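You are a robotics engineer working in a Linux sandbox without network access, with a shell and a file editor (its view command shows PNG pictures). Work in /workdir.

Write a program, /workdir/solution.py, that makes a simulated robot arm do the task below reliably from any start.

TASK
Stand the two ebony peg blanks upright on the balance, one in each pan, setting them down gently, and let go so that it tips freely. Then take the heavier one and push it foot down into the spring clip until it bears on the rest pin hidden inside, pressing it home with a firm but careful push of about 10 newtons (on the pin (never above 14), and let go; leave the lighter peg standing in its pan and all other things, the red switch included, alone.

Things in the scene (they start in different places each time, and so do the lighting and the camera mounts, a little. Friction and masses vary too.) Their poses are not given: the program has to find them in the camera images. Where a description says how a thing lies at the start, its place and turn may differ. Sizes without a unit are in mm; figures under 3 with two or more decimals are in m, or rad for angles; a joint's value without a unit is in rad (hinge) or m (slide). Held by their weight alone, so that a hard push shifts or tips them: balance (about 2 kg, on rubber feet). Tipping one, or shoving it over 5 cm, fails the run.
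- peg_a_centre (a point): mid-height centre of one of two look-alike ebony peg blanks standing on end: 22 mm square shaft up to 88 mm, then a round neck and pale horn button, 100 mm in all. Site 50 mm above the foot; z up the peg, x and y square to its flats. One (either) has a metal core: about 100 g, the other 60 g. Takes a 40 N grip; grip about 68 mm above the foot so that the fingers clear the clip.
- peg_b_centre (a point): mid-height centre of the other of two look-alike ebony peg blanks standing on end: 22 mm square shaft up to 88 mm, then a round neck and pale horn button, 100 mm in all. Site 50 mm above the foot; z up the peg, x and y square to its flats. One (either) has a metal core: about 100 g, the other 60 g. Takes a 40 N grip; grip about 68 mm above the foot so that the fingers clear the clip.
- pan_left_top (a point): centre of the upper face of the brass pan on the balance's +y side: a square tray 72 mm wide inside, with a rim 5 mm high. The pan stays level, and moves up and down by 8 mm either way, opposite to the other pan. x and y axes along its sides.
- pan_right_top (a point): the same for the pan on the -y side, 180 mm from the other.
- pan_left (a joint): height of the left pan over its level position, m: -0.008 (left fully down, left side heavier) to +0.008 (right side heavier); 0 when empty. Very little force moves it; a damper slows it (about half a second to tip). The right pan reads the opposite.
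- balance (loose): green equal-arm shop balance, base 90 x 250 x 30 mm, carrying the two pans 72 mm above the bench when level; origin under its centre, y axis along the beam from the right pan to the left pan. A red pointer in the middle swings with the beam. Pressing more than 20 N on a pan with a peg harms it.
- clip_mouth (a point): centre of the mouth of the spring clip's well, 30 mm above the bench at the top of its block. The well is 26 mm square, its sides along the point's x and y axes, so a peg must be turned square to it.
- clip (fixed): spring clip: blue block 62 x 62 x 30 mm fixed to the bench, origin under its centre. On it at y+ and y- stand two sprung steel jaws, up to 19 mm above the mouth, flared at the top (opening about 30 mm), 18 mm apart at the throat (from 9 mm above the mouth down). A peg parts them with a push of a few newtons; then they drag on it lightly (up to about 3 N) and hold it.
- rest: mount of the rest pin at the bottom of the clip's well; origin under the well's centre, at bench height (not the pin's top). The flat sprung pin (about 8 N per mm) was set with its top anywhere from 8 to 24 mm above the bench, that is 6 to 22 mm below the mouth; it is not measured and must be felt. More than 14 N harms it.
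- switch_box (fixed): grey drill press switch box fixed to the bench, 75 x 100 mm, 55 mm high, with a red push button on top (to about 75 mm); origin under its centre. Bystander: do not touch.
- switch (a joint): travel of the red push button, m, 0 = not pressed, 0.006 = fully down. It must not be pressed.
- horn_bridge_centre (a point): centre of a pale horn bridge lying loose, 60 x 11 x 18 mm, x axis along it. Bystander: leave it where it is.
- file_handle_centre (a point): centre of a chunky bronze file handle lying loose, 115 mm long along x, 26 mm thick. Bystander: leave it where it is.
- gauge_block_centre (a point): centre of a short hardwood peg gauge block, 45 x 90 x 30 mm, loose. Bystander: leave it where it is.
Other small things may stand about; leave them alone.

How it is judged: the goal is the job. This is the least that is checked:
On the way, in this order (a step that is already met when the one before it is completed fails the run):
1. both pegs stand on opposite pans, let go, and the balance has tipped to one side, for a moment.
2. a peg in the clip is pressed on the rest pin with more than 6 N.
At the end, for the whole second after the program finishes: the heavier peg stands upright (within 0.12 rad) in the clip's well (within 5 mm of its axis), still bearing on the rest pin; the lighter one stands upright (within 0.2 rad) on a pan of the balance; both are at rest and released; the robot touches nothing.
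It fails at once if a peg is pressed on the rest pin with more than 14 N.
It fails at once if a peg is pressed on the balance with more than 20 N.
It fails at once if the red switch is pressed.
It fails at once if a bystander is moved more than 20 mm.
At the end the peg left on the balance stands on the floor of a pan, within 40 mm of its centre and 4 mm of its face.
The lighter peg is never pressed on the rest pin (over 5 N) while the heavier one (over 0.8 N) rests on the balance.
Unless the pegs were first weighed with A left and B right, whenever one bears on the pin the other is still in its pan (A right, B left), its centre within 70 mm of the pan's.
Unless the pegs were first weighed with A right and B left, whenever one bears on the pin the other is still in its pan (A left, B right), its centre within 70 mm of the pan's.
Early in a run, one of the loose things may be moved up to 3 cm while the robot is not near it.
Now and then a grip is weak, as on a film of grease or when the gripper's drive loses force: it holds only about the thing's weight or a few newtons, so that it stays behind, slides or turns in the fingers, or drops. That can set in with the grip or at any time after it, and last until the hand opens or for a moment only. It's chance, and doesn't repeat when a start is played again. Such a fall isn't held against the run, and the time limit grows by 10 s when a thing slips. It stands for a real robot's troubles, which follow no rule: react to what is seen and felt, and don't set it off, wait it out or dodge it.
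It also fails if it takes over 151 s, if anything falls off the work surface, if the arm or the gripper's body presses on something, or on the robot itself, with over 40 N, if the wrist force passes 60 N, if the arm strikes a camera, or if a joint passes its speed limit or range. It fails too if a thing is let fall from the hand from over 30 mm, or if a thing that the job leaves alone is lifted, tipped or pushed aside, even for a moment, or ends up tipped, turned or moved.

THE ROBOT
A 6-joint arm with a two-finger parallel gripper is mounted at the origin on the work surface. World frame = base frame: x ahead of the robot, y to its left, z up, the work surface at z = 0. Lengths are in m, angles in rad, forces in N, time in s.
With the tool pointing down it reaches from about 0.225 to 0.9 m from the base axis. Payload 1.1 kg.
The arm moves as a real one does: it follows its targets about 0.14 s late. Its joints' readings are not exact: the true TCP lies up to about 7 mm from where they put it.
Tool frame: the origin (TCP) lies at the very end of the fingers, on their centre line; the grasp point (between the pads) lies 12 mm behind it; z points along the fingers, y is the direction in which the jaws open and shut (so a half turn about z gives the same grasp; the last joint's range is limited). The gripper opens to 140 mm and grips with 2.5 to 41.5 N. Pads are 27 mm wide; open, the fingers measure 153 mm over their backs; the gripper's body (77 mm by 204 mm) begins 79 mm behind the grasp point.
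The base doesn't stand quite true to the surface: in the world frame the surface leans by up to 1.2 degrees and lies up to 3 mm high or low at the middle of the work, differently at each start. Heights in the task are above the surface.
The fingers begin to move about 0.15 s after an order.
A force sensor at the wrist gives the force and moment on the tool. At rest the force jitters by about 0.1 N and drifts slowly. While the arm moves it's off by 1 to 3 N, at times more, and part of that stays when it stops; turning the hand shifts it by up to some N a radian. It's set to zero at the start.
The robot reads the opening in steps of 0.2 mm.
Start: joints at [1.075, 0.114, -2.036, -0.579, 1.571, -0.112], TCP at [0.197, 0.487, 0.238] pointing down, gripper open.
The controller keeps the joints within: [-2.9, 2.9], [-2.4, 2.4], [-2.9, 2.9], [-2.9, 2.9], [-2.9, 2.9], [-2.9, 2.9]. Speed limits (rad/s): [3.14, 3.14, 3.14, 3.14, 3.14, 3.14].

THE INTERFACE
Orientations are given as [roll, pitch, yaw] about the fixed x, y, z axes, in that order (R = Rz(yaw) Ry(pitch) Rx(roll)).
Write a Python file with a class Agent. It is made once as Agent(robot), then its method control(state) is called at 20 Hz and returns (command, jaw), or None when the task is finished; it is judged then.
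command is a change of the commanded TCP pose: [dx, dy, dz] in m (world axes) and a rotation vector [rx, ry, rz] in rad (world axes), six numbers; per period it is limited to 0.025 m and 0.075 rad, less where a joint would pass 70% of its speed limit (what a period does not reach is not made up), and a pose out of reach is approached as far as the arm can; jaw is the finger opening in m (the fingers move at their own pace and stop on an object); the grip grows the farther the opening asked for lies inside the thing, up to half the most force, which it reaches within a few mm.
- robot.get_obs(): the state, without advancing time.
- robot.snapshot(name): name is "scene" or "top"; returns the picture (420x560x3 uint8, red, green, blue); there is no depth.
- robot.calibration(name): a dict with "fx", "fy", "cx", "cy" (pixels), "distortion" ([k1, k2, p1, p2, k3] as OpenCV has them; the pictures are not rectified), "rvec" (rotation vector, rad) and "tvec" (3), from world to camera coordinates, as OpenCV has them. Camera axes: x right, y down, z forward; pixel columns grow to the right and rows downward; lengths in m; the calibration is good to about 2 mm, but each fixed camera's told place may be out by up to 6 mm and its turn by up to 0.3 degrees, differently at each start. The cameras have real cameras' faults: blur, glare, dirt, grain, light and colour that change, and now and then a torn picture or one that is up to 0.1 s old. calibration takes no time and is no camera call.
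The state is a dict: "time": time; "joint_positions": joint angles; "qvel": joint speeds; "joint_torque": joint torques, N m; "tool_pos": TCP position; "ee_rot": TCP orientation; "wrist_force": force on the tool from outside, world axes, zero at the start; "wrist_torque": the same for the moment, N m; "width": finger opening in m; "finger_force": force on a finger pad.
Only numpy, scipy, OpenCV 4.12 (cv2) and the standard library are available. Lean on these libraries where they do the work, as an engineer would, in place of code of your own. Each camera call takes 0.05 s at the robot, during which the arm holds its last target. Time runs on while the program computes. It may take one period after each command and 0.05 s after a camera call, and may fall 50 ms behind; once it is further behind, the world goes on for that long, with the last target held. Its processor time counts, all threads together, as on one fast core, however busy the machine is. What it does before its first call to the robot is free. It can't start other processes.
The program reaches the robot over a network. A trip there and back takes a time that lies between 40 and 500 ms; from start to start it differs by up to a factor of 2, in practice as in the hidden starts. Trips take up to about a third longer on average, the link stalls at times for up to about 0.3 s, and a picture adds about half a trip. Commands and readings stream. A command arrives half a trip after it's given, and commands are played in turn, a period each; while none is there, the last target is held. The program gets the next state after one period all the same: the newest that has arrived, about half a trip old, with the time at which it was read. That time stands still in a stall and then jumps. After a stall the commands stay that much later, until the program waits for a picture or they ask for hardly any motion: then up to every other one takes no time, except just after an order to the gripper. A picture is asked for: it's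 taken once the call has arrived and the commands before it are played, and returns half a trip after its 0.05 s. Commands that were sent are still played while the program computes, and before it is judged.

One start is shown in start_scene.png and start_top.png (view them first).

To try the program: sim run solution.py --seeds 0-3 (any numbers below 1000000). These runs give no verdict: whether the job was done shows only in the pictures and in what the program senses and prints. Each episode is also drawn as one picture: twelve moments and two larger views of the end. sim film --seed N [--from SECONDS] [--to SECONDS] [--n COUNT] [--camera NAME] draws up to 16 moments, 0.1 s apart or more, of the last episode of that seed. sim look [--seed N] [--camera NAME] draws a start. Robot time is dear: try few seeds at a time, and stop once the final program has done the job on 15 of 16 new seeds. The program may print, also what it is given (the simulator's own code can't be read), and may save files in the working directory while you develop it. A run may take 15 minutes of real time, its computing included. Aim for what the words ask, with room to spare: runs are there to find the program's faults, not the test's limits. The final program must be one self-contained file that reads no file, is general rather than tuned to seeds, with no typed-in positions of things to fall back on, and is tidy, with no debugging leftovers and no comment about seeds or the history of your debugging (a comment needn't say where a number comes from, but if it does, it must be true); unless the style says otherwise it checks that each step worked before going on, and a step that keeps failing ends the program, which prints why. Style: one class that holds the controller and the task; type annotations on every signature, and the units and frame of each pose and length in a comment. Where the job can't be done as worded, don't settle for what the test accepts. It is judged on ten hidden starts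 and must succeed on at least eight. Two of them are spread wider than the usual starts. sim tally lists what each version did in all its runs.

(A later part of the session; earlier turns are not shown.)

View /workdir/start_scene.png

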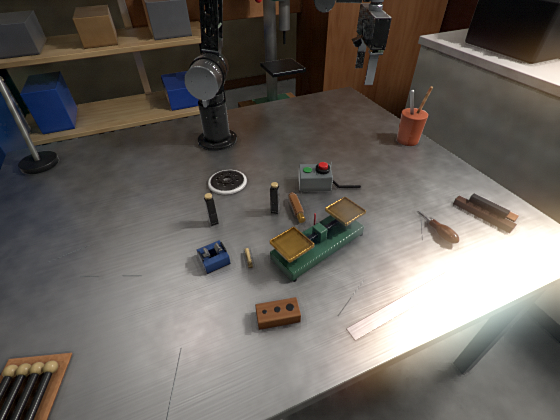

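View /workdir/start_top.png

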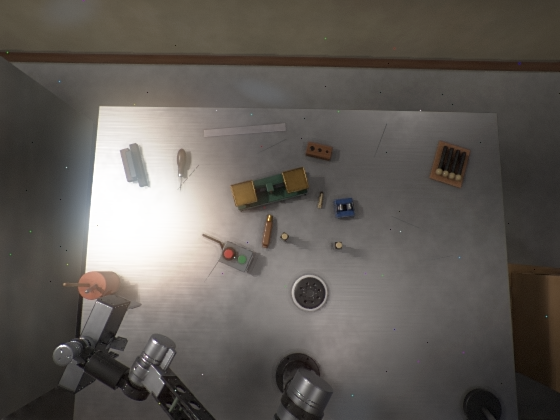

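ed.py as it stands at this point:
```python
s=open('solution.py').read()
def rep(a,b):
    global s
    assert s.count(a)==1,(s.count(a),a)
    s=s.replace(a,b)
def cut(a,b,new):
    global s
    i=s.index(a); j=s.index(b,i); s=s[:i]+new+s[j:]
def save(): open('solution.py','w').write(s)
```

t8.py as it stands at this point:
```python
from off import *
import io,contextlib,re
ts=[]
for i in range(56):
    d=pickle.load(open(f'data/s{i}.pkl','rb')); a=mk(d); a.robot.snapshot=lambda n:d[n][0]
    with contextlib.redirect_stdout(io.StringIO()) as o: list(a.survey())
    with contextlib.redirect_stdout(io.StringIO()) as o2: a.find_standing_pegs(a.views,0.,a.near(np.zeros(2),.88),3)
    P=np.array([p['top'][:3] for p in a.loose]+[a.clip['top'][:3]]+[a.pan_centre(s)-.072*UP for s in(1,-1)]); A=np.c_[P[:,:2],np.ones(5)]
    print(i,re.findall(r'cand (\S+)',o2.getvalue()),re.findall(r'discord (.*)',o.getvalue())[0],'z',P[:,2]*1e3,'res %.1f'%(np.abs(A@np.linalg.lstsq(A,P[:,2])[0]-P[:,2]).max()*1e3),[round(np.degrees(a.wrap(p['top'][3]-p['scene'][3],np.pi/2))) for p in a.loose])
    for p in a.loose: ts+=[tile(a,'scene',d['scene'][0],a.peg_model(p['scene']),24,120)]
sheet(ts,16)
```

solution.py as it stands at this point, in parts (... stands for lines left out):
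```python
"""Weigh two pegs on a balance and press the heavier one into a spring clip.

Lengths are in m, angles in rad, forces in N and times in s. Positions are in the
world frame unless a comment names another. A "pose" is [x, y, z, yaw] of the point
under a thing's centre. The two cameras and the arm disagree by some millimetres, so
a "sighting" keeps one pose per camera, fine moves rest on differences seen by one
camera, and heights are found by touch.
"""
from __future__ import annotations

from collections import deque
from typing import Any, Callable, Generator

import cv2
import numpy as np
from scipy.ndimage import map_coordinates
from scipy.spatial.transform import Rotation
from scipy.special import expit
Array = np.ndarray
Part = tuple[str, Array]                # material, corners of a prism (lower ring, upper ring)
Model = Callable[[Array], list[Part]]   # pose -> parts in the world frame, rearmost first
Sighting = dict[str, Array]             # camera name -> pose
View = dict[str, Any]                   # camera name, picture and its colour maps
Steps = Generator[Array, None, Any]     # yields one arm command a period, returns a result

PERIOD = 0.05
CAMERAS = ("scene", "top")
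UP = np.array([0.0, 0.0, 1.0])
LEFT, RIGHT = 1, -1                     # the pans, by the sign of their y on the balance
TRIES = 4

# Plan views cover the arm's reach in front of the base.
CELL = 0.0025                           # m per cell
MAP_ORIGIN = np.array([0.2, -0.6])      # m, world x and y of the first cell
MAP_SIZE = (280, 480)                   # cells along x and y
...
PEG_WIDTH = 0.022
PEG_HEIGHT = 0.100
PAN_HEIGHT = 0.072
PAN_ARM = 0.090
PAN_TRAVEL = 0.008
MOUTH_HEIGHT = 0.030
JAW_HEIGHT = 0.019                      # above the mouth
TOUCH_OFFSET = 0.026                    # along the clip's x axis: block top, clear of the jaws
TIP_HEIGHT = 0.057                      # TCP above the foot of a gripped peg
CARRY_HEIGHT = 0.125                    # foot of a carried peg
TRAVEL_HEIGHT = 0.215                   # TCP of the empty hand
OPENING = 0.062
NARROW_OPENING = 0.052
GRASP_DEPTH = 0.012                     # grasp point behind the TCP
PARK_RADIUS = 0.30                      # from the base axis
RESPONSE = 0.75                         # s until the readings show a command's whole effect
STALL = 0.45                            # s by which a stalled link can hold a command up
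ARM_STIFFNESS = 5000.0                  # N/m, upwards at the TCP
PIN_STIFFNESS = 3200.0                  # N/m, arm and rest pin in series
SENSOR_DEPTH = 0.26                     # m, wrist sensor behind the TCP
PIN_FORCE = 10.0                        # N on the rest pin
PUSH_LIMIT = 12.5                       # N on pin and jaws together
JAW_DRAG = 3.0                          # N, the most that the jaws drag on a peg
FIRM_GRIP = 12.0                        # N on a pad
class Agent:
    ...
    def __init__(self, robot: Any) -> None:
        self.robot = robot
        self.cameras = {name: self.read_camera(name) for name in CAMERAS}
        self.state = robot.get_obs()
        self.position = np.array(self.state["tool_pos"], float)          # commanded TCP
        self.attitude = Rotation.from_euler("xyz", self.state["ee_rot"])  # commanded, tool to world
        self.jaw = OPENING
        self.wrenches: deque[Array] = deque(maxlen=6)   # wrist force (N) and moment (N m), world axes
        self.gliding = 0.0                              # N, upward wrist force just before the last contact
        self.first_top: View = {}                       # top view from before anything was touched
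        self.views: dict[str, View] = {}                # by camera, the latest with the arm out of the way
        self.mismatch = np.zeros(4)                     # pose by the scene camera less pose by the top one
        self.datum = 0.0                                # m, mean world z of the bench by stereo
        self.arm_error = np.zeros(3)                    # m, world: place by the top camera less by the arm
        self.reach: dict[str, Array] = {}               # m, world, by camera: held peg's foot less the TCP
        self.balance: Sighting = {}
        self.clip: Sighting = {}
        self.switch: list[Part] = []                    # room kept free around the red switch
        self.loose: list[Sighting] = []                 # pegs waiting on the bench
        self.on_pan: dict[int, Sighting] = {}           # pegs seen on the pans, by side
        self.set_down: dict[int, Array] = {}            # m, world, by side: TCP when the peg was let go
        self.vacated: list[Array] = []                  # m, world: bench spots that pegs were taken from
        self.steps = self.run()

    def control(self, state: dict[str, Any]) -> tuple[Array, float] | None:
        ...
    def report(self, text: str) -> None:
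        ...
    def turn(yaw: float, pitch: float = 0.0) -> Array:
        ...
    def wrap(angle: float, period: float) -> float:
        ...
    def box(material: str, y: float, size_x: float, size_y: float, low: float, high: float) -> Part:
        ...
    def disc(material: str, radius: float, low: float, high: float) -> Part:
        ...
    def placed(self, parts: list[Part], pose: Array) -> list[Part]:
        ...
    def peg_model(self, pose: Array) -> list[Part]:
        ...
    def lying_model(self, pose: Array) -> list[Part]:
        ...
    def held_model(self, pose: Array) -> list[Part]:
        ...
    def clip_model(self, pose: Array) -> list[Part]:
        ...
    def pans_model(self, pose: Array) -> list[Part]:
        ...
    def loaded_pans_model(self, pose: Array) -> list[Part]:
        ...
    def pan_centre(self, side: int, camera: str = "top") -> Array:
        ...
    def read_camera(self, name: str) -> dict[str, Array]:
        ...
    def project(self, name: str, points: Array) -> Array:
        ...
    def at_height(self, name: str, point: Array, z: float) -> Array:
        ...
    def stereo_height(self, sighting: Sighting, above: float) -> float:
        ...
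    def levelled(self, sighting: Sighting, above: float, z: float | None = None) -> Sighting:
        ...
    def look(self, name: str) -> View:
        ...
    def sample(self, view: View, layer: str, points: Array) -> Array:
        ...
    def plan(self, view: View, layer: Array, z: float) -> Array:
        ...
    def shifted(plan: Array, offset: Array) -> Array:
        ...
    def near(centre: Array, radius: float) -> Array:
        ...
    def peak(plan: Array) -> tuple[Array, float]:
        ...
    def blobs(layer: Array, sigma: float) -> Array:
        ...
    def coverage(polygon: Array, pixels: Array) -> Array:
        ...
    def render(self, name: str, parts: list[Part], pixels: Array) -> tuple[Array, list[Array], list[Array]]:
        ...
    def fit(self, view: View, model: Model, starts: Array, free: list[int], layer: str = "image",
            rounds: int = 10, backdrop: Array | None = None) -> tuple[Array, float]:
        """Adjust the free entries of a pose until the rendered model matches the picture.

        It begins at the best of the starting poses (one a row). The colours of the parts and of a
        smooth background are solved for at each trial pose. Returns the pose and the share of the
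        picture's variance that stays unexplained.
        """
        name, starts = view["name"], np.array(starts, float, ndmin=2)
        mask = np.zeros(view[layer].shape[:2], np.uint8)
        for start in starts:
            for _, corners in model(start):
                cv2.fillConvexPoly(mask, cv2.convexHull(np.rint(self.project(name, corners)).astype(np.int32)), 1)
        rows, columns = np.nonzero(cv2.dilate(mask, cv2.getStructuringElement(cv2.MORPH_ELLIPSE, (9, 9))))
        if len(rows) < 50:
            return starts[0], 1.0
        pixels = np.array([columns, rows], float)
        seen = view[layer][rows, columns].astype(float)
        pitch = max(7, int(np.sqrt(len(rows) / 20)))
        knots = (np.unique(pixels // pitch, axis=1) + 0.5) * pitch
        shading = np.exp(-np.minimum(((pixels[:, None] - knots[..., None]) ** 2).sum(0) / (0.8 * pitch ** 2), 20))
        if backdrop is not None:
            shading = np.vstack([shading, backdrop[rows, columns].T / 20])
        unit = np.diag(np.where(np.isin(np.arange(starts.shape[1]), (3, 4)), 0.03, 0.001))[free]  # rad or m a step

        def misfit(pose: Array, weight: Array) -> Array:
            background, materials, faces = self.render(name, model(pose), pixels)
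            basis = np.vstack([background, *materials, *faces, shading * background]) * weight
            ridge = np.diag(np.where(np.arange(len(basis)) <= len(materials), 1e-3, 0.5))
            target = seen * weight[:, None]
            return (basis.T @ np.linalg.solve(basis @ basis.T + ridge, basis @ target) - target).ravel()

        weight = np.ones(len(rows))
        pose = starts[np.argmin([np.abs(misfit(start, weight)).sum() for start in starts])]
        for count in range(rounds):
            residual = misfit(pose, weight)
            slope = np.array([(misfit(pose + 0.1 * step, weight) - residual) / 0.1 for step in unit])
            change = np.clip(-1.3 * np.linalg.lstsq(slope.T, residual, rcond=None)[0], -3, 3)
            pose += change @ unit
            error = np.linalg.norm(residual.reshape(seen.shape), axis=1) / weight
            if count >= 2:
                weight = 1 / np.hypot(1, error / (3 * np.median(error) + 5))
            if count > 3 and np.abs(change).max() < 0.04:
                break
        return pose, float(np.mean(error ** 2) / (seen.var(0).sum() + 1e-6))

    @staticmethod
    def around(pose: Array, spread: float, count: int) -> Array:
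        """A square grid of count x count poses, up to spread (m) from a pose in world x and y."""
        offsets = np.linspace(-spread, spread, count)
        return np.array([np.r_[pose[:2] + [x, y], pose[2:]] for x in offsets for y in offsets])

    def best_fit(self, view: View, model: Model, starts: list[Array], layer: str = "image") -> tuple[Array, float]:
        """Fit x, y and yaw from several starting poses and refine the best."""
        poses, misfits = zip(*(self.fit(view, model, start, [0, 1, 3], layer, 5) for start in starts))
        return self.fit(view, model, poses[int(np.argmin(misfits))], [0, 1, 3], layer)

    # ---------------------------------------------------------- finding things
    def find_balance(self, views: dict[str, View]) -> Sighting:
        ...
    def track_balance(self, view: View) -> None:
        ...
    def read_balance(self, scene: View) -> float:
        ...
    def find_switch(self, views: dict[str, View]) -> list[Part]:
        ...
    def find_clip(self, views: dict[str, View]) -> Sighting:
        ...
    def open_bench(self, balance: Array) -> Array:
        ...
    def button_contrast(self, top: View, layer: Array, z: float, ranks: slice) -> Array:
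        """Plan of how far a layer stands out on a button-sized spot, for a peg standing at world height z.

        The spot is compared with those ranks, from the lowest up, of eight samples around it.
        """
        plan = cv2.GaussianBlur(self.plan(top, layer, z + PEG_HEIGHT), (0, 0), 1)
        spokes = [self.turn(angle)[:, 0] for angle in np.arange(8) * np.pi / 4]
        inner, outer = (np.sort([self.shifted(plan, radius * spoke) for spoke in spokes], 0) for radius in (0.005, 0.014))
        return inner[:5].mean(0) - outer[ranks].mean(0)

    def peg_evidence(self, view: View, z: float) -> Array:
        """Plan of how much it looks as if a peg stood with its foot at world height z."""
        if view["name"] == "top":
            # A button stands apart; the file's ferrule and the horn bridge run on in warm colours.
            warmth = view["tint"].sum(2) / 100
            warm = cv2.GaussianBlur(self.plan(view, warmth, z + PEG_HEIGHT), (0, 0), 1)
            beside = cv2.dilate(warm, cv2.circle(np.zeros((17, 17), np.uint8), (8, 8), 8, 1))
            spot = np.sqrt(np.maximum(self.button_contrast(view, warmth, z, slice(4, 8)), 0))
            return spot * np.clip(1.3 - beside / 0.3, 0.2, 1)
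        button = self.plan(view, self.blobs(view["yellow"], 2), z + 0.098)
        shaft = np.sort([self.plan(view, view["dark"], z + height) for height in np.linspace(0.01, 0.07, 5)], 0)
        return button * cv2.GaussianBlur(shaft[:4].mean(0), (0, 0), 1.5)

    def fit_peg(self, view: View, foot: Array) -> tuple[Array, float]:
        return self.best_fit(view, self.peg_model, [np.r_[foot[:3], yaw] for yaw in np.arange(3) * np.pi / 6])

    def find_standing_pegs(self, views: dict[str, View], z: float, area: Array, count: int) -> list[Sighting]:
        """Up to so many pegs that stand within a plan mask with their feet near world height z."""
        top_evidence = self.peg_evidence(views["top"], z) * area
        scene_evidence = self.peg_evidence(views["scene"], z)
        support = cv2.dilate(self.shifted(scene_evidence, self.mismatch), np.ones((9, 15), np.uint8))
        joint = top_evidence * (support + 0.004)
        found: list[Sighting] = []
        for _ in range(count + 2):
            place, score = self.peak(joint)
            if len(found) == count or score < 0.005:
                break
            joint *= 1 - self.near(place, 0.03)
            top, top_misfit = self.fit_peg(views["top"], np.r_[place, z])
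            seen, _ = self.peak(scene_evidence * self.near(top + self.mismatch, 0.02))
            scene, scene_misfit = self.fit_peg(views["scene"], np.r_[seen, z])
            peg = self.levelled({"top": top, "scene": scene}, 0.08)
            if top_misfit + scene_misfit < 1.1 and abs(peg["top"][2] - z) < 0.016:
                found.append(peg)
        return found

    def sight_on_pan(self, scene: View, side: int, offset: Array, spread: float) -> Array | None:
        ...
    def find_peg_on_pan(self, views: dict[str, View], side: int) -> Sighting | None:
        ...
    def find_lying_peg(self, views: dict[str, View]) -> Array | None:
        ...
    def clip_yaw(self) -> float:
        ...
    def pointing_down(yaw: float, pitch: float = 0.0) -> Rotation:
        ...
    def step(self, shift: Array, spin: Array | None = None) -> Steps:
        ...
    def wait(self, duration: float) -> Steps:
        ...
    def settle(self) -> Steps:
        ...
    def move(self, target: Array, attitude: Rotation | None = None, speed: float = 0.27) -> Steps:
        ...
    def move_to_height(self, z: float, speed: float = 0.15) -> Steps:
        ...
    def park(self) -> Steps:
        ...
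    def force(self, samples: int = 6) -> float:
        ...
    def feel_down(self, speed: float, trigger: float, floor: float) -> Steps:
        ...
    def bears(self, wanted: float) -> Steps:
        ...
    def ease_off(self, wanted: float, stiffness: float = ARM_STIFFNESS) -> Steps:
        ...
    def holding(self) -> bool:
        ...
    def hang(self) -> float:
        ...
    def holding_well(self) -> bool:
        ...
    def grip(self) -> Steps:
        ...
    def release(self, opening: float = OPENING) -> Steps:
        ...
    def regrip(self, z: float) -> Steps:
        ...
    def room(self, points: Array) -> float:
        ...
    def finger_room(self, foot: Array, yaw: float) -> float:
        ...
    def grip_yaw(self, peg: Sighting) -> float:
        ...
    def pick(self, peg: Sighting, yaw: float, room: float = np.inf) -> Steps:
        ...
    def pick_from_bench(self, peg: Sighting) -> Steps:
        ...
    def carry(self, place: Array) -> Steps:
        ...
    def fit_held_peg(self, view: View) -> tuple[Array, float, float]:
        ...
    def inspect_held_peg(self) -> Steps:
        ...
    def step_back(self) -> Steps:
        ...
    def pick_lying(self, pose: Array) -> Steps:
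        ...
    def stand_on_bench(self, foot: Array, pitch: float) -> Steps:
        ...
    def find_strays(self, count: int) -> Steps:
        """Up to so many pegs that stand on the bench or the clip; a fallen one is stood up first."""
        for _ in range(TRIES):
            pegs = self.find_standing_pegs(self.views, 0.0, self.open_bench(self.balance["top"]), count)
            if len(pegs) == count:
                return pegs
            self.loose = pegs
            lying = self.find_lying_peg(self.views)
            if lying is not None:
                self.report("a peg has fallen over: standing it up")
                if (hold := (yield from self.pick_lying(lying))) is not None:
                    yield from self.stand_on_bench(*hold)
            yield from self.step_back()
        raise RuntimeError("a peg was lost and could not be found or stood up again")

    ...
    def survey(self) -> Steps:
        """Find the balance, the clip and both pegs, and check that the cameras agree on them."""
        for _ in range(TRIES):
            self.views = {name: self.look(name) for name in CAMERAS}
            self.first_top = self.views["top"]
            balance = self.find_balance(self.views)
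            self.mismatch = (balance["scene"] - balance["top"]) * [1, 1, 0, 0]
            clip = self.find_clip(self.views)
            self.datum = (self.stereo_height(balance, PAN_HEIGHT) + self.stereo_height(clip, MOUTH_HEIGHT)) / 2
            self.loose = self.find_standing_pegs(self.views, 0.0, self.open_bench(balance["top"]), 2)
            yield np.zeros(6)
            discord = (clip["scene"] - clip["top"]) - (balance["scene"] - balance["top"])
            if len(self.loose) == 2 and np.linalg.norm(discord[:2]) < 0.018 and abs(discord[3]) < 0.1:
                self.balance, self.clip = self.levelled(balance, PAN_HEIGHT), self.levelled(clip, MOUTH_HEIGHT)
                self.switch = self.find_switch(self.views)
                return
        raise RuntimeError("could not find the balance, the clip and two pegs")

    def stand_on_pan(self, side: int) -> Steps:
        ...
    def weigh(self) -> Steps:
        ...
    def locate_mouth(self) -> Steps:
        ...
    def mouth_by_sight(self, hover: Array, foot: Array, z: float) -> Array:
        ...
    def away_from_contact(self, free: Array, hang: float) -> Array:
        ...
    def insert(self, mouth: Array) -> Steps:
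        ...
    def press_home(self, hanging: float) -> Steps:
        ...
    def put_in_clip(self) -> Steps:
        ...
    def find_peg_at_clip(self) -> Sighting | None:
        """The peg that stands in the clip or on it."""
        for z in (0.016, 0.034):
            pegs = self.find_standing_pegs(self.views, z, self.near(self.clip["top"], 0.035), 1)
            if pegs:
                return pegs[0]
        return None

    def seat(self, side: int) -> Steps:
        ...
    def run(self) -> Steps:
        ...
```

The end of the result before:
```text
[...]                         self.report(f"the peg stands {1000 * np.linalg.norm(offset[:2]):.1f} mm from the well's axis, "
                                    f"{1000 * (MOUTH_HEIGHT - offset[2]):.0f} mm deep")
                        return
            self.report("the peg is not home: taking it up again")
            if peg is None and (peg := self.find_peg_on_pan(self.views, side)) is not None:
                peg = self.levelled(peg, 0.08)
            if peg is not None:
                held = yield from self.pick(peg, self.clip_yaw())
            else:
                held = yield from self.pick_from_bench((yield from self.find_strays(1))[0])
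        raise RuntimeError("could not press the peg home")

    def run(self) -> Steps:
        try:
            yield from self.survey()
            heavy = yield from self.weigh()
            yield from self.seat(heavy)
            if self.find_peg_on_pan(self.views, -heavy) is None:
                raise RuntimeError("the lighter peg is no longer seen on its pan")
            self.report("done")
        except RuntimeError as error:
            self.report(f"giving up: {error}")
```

```bash
cd /workdir; python3 - <<'E'
from ed import *
rep("camera, and heights are found by touch.","camera, and the heights of the clip and its pin are found by touch.")
rep("that stand on the bench or the clip;","that stand on the bench;")
rep('starts: list[Array], layer: str = "image") ->','starts: list[Array]) ->')
rep("[0, 1, 3], layer, 5) for","[0, 1, 3], rounds=5) for"); rep("(misfits))], [0, 1, 3], layer)","(misfits))], [0, 1, 3])")
rep("for spoke in spokes], 0) for radius in","for spoke in spokes], 0)\n                        for radius in")
rep("beside / 0.3, 0.2, 1)","beside / 0.3, 0.3, 1)")
rep("area: Array, count: int) -> list[Sighting]:","area: Array, count: int,\n                           least_evidence: float = 0.005) -> list[Sighting]:")
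rep("score < 0.005:","score < least_evidence:")
rep('self.open_bench(balance["top"]), 2)','self.open_bench(balance["top"]), 2, 0.003)')
rep('0.035), 1)\n','0.035), 1, 0.003)\n')
rep("float)          # commanded TCP","float)           # m, world: commanded TCP")
rep("pitch = max(7, int(np.sqrt(len(rows) / 20)))","gap = max(7, int(np.sqrt(len(rows) / 20)))      # pixels between the background's knots")
rep("(pixels // pitch, axis=1) + 0.5) * pitch","(pixels // gap, axis=1) + 0.5) * gap"); rep("0.8 * pitch ** 2","0.8 * gap ** 2")
rep("PERIOD = 0.05\n","PERIOD = 0.05                           # s\n")
save()
E
sed -i "s/,re.findall(r'discord (.\*)',o.getvalue())\[0\]//" t8.py; python3 t8.py | sed 's/.*res/res/' | awk '{printf "%s ",$2}'; echo
sim run solution.py --seeds 100-107 | sed 's/peaks (.*limit)//' | grep -v printed
```

```text
0.8 1.3 0.4 0.5 1.3 0.3 1.1 0.2 0.8 0.1 1.4 1.0 0.3 0.7 0.0 0.7 0.6 0.4 0.6 1.2 1.8 1.6 1.3 0.4 1.1 0.4 0.8 0.2 0.6 1.1 0.2 0.1 0.5 1.1 1.3 0.8 0.6 1.8 0.4 0.4 3.7 0.7 0.2 1.0 0.9 0.5 0.7 1.1 1.1 1.2 0.5 0.3 0.6 1.0 0.4 1.3 
seed 100: ran (97.87 s, 3.3 s of it while the program computed)
  : {'wrist_N': 10.36, 'joint_speed': 0.36}
    [ 14.0 s] the balance has been moved by 22 mm
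    [ 28.8 s] poor grip (23.8 mm, 19.7 N)
    [ 31.5 s] poor grip (24.9 mm, 19.3 N)
    [ 50.0 s] the left pan stands -8.0 mm from level
    [ 88.3 s] pressed home with about 9.7 N on the pin
    [ 96.1 s] the peg stands 2.4 mm from the well's axis, 15 mm deep
    [ 96.1 s] done
seed 101: ran (90.58 s, 3.21 s of it while the program computed)
  : {'wrist_N': 9.78, 'joint_speed': 0.37}
    [  5.1 s] the balance has been moved by 24 mm
    [ 42.9 s] the left pan stands -8.7 mm from level
    [ 67.5 s] the foot is caught on an edge: shifting it
    [ 82.1 s] pressed home with about 9.5 N on the pin
    [ 88.9 s] the peg stands 2.7 mm from the well's axis, 15 mm deep
    [ 88.9 s] done
seed 102: ran (115.02 s, 4.15 s of it while the program computed)
  : {'wrist_N': 10.31, 'joint_speed': 0.39}
    [  4.6 s] the balance has been moved by 23 mm
    [ 12.6 s] the peg has turned by +0.10 rad in the fingers: righting it
    [ 53.5 s] the left pan stands -7.8 mm from level
    [ 73.0 s] the grip is slipping: gripping again
    [105.3 s] pressed home with about 10.0 N on the pin
    [113.2 s] the peg stands 1.0 mm from the well's axis, 9 mm deep
    [113.2 s] done
seed 103: ran (111.87 s, 3.51 s of it while the program computed)
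  : {'wrist_N': 9.93, 'joint_speed': 0.38}
    [  4.5 s] the balance has been moved by 17 mm
    [ 55.2 s] the left pan stands -8.7 mm from level
    [ 84.4 s] the foot is caught on an edge: shifting it
    [ 88.3 s] the foot is caught on an edge: shifting it
    [102.3 s] pressed home with about 9.8 N on the pin
    [110.2 s] the peg stands 3.1 mm from the well's axis, 8 mm deep
    [110.2 s] done
seed 104: ran (93.72 s, 3.34 s of it while the program computed)
  : {'wrist_N': 10.26, 'joint_speed': 0.42}
    [ 13.2 s] the balance has been moved by 25 mm
    [ 41.7 s] the left pan stands -8.3 mm from level
    [ 65.9 s] the foot is caught on an edge: shifting it
    [ 84.6 s] pressed home with about 10.0 N on the pin
    [ 92.1 s] the peg stands 1.3 mm from the well's axis, 18 mm deep
    [ 92.1 s] done
seed 105: ran (106.88 s, 3.12 s of it while the program computed)
  : {'wrist_N': 10.54, 'joint_speed': 0.38}
    [  4.9 s] the balance has been moved by 26 mm
    [ 51.5 s] the left pan stands +9.0 mm from level
    [ 77.1 s] the foot is caught on an edge: shifting it
    [ 80.9 s] the foot is caught on an edge: shifting it
    [ 97.2 s] pressed home with about 9.9 N on the pin
    [105.1 s] the peg stands 2.2 mm from the well's axis, 16 mm deep
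    [105.1 s] done
seed 106: ran (106.4 s, 3.41 s of it while the program computed)
  : {'wrist_N': 10.73, 'joint_speed': 0.39}
    [  5.2 s] the balance has been moved by 27 mm
    [  9.6 s] poor grip (23.4 mm, 20.7 N)
    [ 12.5 s] poor grip (22.0 mm, 1.8 N)
    [ 58.0 s] the left pan stands -7.0 mm from level
    [ 62.7 s] poor grip (22.0 mm, 1.5 N)
    [ 98.0 s] pressed home with about 9.9 N on the pin
    [104.7 s] the peg stands 1.4 mm from the well's axis, 16 mm deep
    [104.7 s] done
seed 107: ran (104.61 s, 3.57 s of it while the program computed)
  : {'wrist_N': 10.76, 'joint_speed': 0.37}
    [ 15.3 s] the balance has been moved by 26 mm
    [ 53.0 s] the left pan stands -8.3 mm from level
    [ 94.8 s] pressed home with about 9.8 N on the pin
    [102.8 s] the peg stands 2.4 mm from the well's axis, 16 mm deep
    [102.8 s] done
seed 100 drawn, picture: /workdir/pics/film_95_100.png
seed 101 drawn, picture: /workdir/pics/film_95_101.png
seed 102 drawn, picture: /workdir/pics/film_95_102.png
seed 103 drawn, picture: /workdir/pics/film_95_103.png
seed 104 drawn, picture: /workdir/pics/film_95_104.png
seed 105 drawn, picture: /workdir/pics/film_95_105.png
seed 106 drawn, picture: /workdir/pics/film_95_106.png
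seed 107 drawn, picture: /workdir/pics/film_95_107.png
8 run
```

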